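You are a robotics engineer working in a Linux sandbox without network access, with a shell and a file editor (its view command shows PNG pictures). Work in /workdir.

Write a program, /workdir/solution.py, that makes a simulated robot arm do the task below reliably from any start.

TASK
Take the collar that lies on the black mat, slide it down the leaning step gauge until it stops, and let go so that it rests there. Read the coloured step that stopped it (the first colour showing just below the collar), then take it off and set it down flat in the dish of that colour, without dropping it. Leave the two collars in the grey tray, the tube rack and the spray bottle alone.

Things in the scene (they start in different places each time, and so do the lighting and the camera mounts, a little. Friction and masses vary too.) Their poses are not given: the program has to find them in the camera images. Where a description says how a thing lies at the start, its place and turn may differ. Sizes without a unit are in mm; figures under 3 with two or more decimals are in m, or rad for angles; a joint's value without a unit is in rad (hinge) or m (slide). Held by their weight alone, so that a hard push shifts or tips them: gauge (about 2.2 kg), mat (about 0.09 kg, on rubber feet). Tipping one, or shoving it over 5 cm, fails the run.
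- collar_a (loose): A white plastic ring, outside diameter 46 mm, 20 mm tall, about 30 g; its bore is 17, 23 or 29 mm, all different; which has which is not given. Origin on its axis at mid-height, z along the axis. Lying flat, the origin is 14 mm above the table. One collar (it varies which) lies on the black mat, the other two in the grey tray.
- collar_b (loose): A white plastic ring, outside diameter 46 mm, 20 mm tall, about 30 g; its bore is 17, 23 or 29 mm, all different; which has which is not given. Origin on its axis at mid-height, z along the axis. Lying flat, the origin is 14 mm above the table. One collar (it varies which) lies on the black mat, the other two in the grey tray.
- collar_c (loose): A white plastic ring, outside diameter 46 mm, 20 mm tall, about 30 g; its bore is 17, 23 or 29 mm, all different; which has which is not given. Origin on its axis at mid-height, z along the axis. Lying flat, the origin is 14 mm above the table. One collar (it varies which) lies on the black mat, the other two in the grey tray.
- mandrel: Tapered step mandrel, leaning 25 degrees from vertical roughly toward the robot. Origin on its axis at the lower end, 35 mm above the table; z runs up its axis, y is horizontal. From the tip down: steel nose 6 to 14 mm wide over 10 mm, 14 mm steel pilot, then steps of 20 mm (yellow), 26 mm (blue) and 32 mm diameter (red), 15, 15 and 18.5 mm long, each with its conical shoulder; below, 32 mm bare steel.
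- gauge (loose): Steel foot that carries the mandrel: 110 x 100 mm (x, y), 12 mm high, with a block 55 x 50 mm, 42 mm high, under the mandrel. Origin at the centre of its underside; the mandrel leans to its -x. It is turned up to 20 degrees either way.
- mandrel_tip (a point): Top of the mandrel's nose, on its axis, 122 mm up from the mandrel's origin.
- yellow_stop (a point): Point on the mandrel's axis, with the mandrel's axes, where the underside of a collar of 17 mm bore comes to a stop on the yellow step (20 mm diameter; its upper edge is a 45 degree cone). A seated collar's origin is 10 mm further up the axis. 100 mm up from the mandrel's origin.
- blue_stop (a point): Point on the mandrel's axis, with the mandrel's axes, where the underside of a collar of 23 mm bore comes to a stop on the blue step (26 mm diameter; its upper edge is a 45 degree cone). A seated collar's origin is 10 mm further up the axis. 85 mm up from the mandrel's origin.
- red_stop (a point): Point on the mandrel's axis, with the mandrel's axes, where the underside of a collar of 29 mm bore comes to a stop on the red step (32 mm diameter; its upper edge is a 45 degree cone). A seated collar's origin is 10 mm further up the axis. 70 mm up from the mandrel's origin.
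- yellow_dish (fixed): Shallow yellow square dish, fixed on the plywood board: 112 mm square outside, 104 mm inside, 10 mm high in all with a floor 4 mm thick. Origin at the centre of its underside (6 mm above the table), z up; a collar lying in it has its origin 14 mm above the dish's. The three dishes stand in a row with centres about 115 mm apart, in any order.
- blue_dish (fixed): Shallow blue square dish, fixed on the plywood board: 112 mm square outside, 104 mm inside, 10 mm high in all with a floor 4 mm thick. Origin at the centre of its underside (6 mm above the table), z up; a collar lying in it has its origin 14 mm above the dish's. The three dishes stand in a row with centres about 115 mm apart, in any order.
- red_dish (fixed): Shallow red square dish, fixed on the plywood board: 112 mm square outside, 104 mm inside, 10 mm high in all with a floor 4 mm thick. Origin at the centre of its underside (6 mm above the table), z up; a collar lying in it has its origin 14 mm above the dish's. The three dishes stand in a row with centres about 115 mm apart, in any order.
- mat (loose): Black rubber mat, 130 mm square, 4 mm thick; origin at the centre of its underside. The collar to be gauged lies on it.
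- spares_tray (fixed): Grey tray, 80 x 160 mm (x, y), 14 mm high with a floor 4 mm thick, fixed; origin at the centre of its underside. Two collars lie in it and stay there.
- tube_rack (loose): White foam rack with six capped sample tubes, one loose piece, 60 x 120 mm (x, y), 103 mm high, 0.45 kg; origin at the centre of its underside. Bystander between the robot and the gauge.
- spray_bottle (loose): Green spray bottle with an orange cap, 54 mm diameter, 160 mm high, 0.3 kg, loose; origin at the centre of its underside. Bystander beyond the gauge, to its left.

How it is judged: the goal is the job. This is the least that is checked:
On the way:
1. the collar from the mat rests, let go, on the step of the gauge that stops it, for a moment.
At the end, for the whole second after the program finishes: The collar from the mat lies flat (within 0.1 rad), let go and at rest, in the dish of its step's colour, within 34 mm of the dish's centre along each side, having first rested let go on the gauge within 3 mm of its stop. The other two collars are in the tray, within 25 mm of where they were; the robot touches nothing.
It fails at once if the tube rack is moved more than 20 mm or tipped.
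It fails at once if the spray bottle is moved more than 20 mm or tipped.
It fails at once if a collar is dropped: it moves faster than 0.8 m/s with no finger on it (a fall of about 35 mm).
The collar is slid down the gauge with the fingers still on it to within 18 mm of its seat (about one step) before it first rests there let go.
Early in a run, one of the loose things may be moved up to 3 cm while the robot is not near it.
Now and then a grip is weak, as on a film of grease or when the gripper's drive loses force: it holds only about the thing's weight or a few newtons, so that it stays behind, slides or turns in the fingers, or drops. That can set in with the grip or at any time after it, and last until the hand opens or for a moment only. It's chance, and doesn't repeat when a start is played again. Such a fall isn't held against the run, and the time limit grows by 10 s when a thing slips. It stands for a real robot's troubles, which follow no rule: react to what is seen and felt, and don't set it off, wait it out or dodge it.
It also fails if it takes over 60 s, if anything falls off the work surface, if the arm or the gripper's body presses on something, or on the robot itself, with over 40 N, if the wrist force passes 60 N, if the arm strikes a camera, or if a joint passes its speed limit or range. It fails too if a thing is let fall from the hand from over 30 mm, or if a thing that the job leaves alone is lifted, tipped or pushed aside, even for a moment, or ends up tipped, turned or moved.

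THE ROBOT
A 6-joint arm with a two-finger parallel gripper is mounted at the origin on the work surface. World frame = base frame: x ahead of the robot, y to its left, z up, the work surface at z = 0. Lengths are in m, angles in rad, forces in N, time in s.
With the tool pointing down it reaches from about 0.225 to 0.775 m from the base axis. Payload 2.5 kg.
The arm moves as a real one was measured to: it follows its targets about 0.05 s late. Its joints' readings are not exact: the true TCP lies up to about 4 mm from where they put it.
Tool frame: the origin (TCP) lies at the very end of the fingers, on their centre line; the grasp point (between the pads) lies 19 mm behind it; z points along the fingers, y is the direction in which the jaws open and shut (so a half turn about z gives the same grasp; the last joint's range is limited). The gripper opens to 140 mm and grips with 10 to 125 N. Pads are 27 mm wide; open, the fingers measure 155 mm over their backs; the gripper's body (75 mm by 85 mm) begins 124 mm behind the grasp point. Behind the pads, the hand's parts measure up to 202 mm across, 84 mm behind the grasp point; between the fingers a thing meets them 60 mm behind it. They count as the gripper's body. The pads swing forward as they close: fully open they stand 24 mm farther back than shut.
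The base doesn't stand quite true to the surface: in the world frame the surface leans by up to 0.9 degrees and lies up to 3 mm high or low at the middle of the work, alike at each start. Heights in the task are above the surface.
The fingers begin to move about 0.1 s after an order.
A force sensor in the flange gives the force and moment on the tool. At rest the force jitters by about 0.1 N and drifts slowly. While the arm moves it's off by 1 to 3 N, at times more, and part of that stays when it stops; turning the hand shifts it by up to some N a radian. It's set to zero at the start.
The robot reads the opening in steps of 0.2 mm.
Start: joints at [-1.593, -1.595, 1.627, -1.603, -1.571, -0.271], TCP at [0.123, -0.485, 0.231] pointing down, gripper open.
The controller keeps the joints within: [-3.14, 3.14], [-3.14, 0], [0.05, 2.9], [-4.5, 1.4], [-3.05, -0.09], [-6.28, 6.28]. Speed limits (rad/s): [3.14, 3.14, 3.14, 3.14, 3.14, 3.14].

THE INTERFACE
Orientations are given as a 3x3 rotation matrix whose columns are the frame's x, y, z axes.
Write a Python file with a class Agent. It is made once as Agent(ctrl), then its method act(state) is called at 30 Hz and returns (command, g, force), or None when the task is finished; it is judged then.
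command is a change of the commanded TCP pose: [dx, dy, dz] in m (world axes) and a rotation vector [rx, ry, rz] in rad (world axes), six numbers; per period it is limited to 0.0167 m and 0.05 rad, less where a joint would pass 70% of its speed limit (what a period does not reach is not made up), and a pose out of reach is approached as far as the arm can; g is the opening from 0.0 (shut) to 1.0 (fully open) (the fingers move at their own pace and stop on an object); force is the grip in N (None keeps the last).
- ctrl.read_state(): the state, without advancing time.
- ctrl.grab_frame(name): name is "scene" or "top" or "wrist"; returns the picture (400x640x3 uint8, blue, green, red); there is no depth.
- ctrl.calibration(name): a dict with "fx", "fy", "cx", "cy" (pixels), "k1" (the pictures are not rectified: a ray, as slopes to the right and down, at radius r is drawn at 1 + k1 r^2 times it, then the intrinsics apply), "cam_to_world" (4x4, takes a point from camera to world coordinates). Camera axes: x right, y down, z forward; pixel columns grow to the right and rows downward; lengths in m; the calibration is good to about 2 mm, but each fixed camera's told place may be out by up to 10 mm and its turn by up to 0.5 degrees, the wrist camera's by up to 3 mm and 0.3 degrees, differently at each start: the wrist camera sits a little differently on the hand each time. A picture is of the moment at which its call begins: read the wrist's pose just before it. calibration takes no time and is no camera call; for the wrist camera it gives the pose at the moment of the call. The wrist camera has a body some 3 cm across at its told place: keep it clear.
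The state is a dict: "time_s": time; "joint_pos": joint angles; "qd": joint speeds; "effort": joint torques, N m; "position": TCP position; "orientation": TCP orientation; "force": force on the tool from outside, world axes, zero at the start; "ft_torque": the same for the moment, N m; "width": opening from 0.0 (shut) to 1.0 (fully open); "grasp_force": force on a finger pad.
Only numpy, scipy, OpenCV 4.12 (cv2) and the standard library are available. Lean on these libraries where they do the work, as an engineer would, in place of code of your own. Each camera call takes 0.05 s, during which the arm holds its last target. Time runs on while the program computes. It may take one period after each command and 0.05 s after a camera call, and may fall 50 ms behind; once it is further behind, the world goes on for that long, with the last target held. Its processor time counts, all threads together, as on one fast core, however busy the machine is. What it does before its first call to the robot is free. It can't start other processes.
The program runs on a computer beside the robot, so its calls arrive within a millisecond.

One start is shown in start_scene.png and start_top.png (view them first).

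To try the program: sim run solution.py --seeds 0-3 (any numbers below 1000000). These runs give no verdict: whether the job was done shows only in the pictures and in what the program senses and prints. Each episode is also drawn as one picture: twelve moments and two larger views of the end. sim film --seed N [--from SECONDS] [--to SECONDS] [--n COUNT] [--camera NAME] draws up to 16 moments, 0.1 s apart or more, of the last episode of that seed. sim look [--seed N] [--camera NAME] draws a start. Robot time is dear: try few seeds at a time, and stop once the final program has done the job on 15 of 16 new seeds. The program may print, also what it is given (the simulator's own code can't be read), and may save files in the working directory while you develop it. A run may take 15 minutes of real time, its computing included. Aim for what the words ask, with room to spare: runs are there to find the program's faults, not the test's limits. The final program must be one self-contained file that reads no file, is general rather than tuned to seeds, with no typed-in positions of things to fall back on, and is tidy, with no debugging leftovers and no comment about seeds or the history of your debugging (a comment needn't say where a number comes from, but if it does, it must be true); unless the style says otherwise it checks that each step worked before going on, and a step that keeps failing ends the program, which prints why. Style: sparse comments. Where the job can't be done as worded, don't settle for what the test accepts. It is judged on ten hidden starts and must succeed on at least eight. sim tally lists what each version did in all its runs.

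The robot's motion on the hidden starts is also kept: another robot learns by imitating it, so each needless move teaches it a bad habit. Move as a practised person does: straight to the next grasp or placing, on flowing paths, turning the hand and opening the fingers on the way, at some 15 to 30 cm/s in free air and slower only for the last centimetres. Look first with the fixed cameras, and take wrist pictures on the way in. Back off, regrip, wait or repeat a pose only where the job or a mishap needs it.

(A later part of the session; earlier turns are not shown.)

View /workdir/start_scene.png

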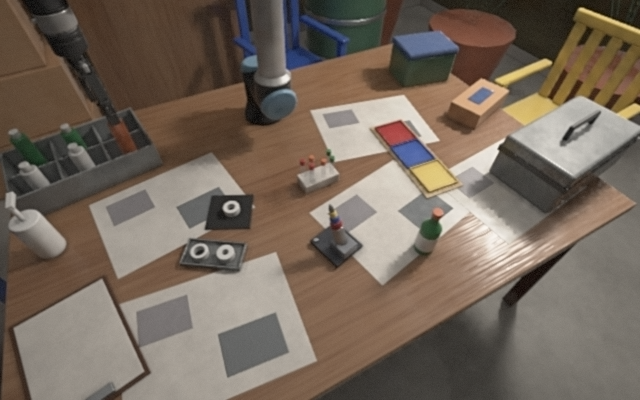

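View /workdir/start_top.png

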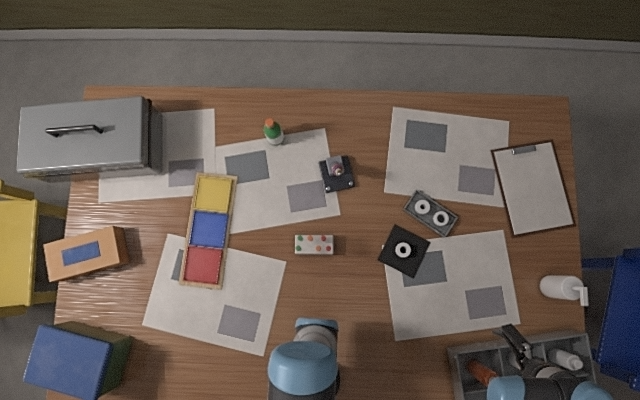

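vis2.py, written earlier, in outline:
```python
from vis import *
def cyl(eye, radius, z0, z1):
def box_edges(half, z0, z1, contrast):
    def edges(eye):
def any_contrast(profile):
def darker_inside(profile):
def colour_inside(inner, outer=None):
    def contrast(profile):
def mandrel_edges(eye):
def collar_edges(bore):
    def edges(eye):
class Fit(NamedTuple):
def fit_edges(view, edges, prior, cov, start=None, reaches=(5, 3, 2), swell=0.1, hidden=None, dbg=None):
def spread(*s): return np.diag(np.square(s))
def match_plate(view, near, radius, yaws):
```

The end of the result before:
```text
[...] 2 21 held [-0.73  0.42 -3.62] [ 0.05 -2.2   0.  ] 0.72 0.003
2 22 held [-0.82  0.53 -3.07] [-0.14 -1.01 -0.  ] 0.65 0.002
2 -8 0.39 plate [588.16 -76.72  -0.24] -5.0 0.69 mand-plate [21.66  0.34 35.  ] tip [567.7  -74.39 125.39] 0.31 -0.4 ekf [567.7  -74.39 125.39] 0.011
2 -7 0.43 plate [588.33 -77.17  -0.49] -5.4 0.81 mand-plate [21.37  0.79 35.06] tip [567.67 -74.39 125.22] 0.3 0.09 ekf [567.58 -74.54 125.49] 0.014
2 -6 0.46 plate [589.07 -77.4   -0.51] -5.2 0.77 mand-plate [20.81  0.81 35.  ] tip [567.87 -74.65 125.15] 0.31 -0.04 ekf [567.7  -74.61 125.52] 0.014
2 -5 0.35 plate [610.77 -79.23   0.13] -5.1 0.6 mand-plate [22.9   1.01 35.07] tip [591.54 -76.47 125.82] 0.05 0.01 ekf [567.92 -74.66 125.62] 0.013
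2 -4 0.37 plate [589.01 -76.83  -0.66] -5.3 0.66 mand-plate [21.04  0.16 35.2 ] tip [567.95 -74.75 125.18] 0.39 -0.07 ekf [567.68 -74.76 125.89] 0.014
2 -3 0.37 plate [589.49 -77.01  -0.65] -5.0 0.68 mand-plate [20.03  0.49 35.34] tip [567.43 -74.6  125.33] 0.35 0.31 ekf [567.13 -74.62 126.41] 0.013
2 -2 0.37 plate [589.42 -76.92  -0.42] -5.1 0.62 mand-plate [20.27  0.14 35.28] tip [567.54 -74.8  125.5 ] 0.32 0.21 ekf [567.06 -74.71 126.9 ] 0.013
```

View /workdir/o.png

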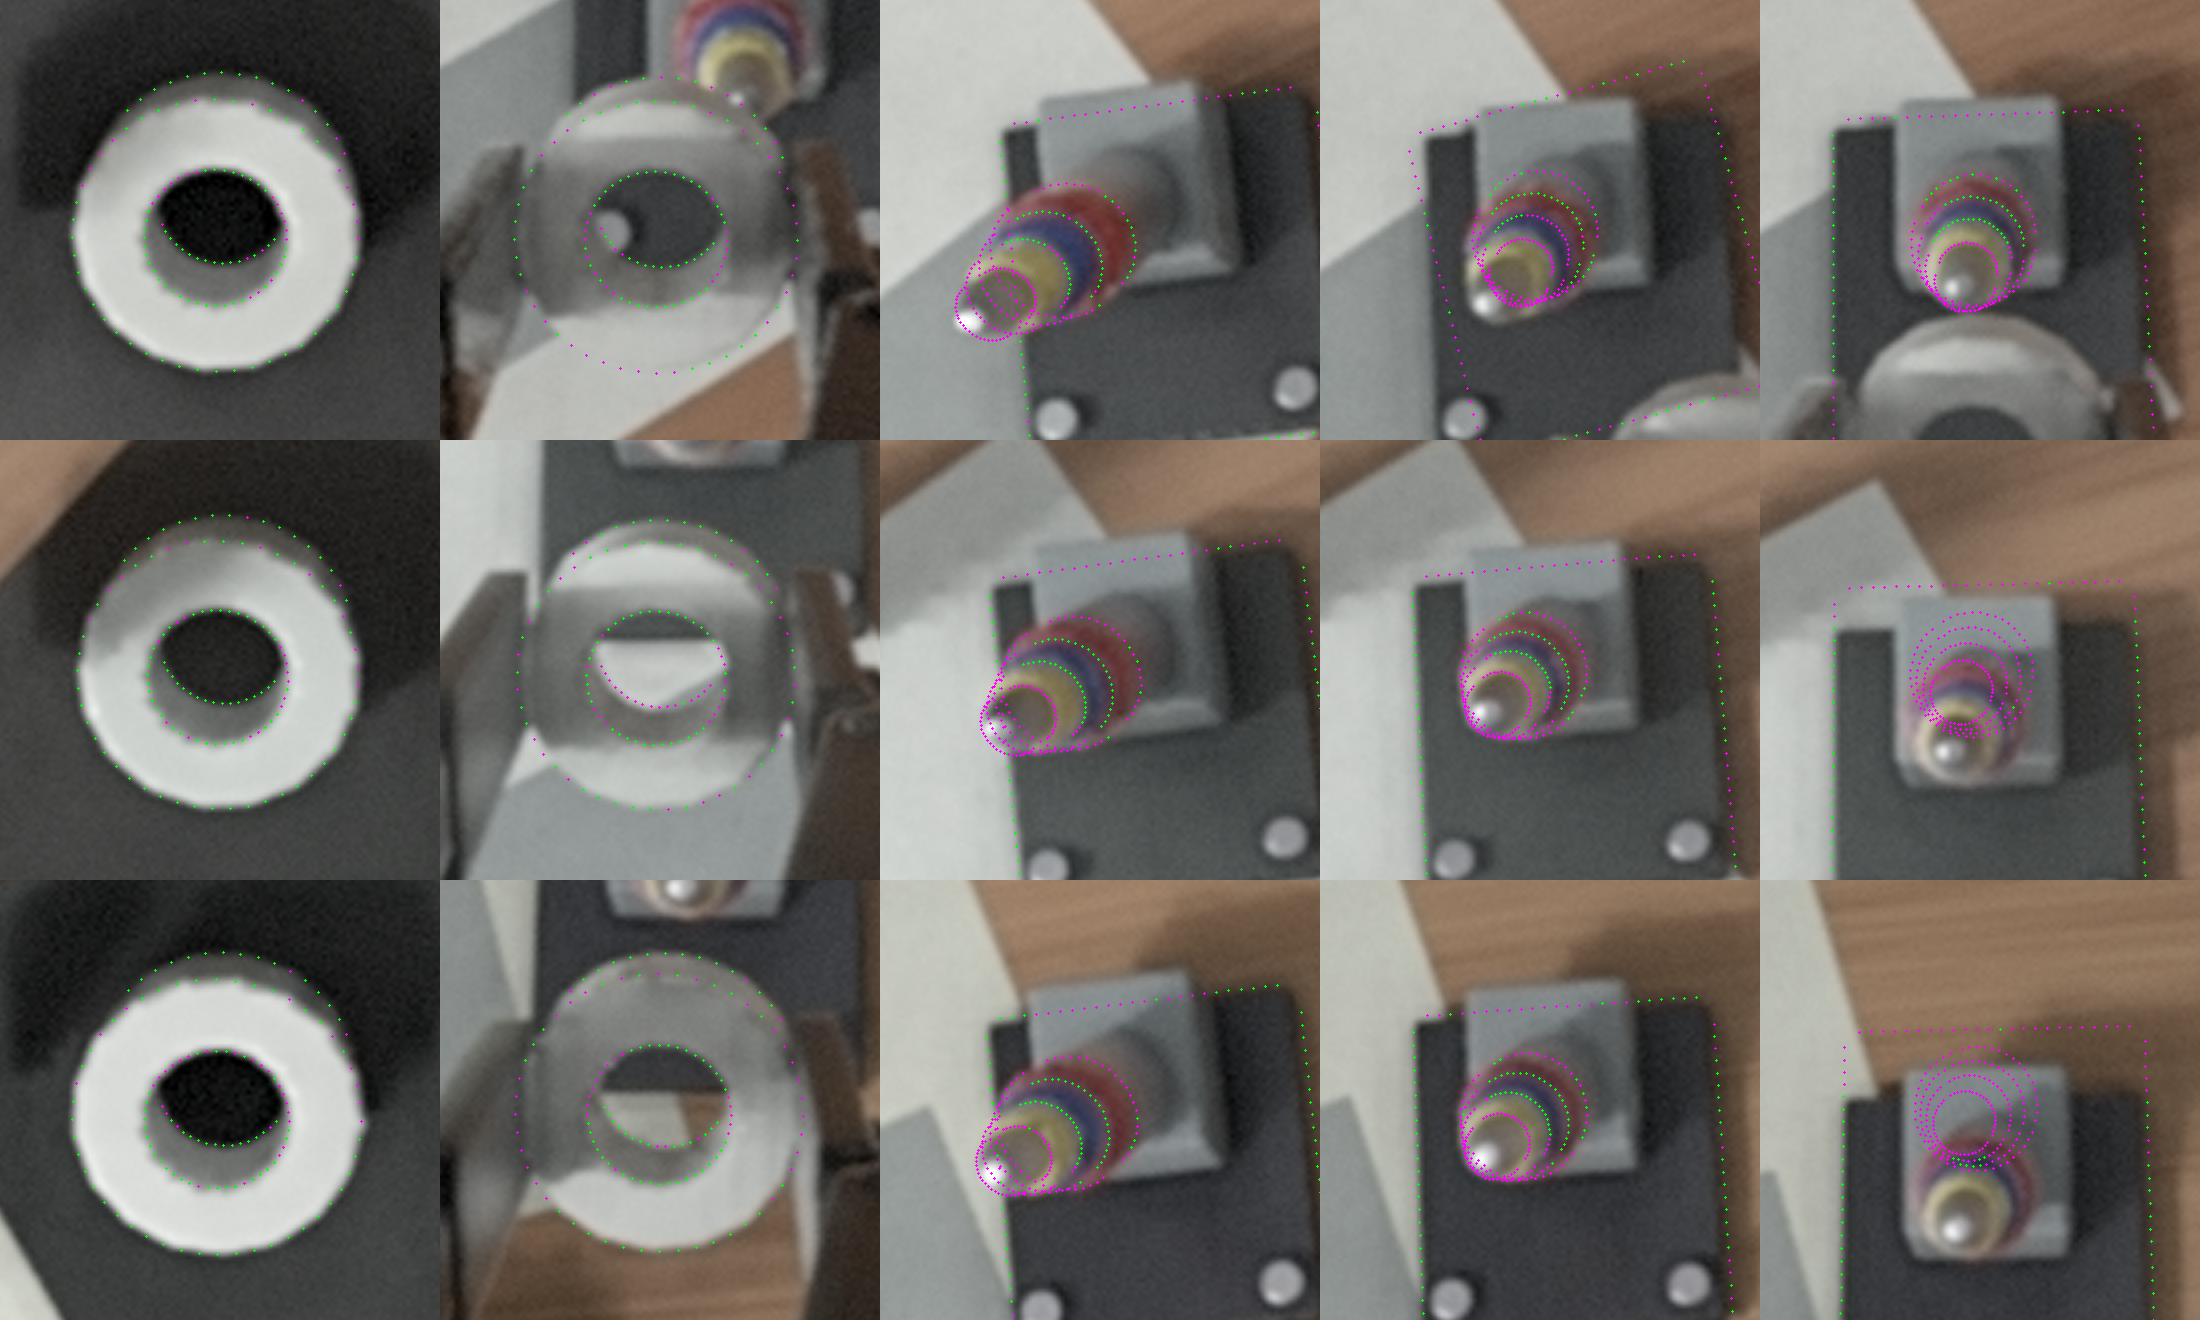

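```bash
cd /workdir; cat > t3.py <<'E'
import vis2
from vis2 import *
import pickle,time
np.set_printoptions(precision=1,suppress=True,linewidth=190)
for gam in (.5,1,1.5,2.2):
  vis2.any_contrast=lambda p: np.linalg.norm(np.gradient((p/150)**gam/gam,axis=1),axis=-1)
  for sw in (.01,.5):
    print('gamma',gam,'swell',sw)
    for f,C in zip(range(3),[[.369,-.276],[.489,-.184],[.428,-.283]]):
        log,pics=pickle.load(open(f'L/a{f}.pkl','rb'))
        W=[p for p in pics if p[0]=='wrist'];a=[];b=[];sw_=[];pt=[]
        for i,(n,st,cal,im) in enumerate(W):
            v=View(cal,im);tool=Pose(st['position'],st['orientation']);d=[]
            if 4<=i<=11:
                F=fit_edges(v,collar_edges(.023),Pose(np.r_[C,.012],np.eye(3)),spread(.01,.01,.02,.01,.01,.001),swell=sw,dbg=d);a.append(F.pose.p[2]*1e3);held=tool.inverse().times(F.pose);sw_.append(d[0][3]*10)
            if i>=12:
                c=np.diag(np.square([.003,.002,.02,.01,.15,.001]));B=np.kron(np.eye(2),tool.R)
                F=fit_edges(v,collar_edges(.023),tool.times(held),B@c@B.T,swell=sw);h=tool.inverse().times(F.pose);b.append(h.p[2]*1e3)
        print(np.array(a),np.array(b),np.mean(sw_).round(1))
for f in range(3):
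    log,pics=pickle.load(open(f'L/a{f}.pkl','rb'))
    for n,st,cal,im in pics:
        if n=='wrist':continue
    print([ (round(l[0]['width']*140,1),l[0]['force'].round(1)) for l in (log[108],log[130])])
E
python3 t3.py
```

View /workdir/pics/film_14_4.png

```text
gamma 0.5 swell 0.01
[17.  14.4 14.1 11.9 11.6 11.8 11.3 11.3] [-2.3 -1.6 -0.3  0.6  1.4  1.4  1.5 -0.2 -0.1 -0.6  0.5] 0.0
[11.7 11.4  9.3  7.8  9.1  8.2  7.7  7.5] [1.8 1.6 2.2 6.9 6.9 5.  2.8 2.6 3.8 3.8 3.1] 0.0
[19.5 18.9 16.3 15.6 15.7 14.9 14.2 14.1] [-5.  -5.2 -5.2 -3.4 -1.4 -1.3 -3.1 -3.6 -3.4 -3.3 -2.6] 0.0
gamma 0.5 swell 0.5
[ 5.1  5.7  7.7  8.   9.1  8.4 10.2  9.6] [-1.3 -1.4 -0.5 -0.8  0.5  0.7  1.5 -0.5 -0.9 -1.2 -0.5] 5.8
[2.1 3.  4.9 5.5 7.1 6.4 7.1 6.3] [2.6 1.9 2.4 6.3 6.7 3.5 2.2 2.1 2.7 2.7 3. ] 4.5
[ 7.6  9.6 10.7 11.7 12.8 12.2 12.9 12.6] [-4.2 -5.3 -5.1 -4.3 -3.3 -1.8 -3.5 -3.5 -3.5 -3.1 -2.4] 5.9
gamma 1 swell 0.01
[ 9.1  9.5 10.4 10.1 10.3 10.1 10.6 10.5] [-1.4 -1.1 -0.   1.   2.   2.1  2.5 -0.  -0.3 -0.7  0.1] 0.0
[5.4 6.5 6.5 6.4 7.7 7.3 6.8 6.6] [2.4 2.1 2.1 7.5 6.9 4.7 2.9 2.4 4.1 4.3 2.9] 0.0
[13.5 13.4 13.8 13.6 13.3 13.4 13.4 13.3] [-4.4 -5.2 -5.3 -3.4 -1.2 -1.3 -2.5 -3.1 -2.9 -2.8 -2.1] 0.0
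gamma 1 swell 0.5
[ 5.4  6.7  8.9  9.2  9.7  9.3 10.6 10.3] [-1.3 -1.4 -0.4 -0.6  0.2  0.1  0.6 -0.9 -1.2 -1.4 -1. ] 2.0
[2.8 3.4 5.5 5.9 7.1 6.9 7.  6.5] [2.6 2.  2.  6.4 6.5 3.5 2.4 2.2 2.8 2.9 2.9] 1.7
[11.1 10.9 12.1 12.5 12.9 12.8 13.3 13.2] [-4.4 -5.4 -5.2 -4.4 -3.5 -2.2 -3.  -3.3 -3.4 -3.2 -2.7] 2.3
gamma 1.5 swell 0.01
[7.  7.4 8.3 8.9 9.3 9.  9.9 9.9] [-0.6 -0.7  0.1  1.7  2.7  2.9  2.4 -0.2 -0.6 -1.2  0.4] -0.0
[3.6 4.7 5.7 5.5 6.6 6.4 6.3 6. ] [2.8 2.7 2.1 7.6 6.6 4.7 3.3 2.9 4.7 4.5 3.2] -0.0
[12.5 11.8 12.1 12.3 12.6 12.6 12.8 13. ] [-3.6 -4.6 -4.8 -3.7 -1.1 -1.  -1.9 -2.2 -2.4 -2.6 -1.4] -0.0
gamma 1.5 swell 0.5
[ 6.3  7.4  8.4  9.2  9.8  9.4 10.5 10.4] [-1.3 -1.2 -0.4 -0.5  0.2  0.3  0.5 -1.  -1.4 -1.6 -1. ] -0.6
[3.  4.2 5.5 5.6 7.1 6.6 6.9 6.8] [2.5 2.1 1.9 5.9 5.9 3.6 2.7 2.4 2.8 3.  2.8] -0.6
[11.8 11.2 12.3 12.4 12.8 12.9 13.4 13.5] [-4.2 -5.2 -5.1 -4.3 -3.4 -2.6 -2.8 -2.9 -3.1 -3.2 -2.6] -0.4
gamma 2.2 swell 0.01
[5.8 6.7 7.  7.9 8.2 8.2 9.  9.4] [ 0.7 -0.4  0.4  1.7  3.1  2.9  2.1 -0.5 -1.1 -1.  -0.3] -0.0
[1.4 3.5 4.4 4.3 5.2 5.1 5.4 5.3] [3.4 3.2 3.  7.4 6.5 4.4 3.4 2.9 5.  5.1 3.4] -0.0
[10.8 10.6 10.7 10.8 11.3 11.1 11.9 12.4] [-2.8 -3.7 -3.7 -3.5 -1.3 -0.4 -0.9 -1.4 -1.5 -1.2 -0.8] -0.0
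gamma 2.2 swell 0.5
[ 6.5  7.7  8.3  9.1  9.6  9.4 10.3 10.4] [-0.8 -1.2 -0.7 -0.4  0.2 -0.  -0.4 -1.3 -1.6 -1.9 -1.3] -3.3
[2.7 4.6 4.9 5.4 6.6 6.5 6.8 6.7] [2.1 2.2 1.6 5.2 5.5 3.5 2.8 2.6 3.  3.  2.7] -3.1
[11.5 11.7 11.7 12.2 12.5 12.8 13.2 13.6] [-4.2 -4.6 -4.8 -4.4 -3.5 -3.1 -2.5 -2.6 -2.8 -2.5 -2.3] -3.2
[(84.1, array([-5.7,  0. ,  0.3])), (44.1, array([-7.2,  2.1,  6.7]))]
[(84.1, array([ 2.9, -1.3,  0.5])), (43.6, array([ 1.5, -0.2,  5.4]))]
[(84.1, array([-4.2, -0.2,  0.5])), (44.3, array([-6.4,  1.2,  6.2]))]
```

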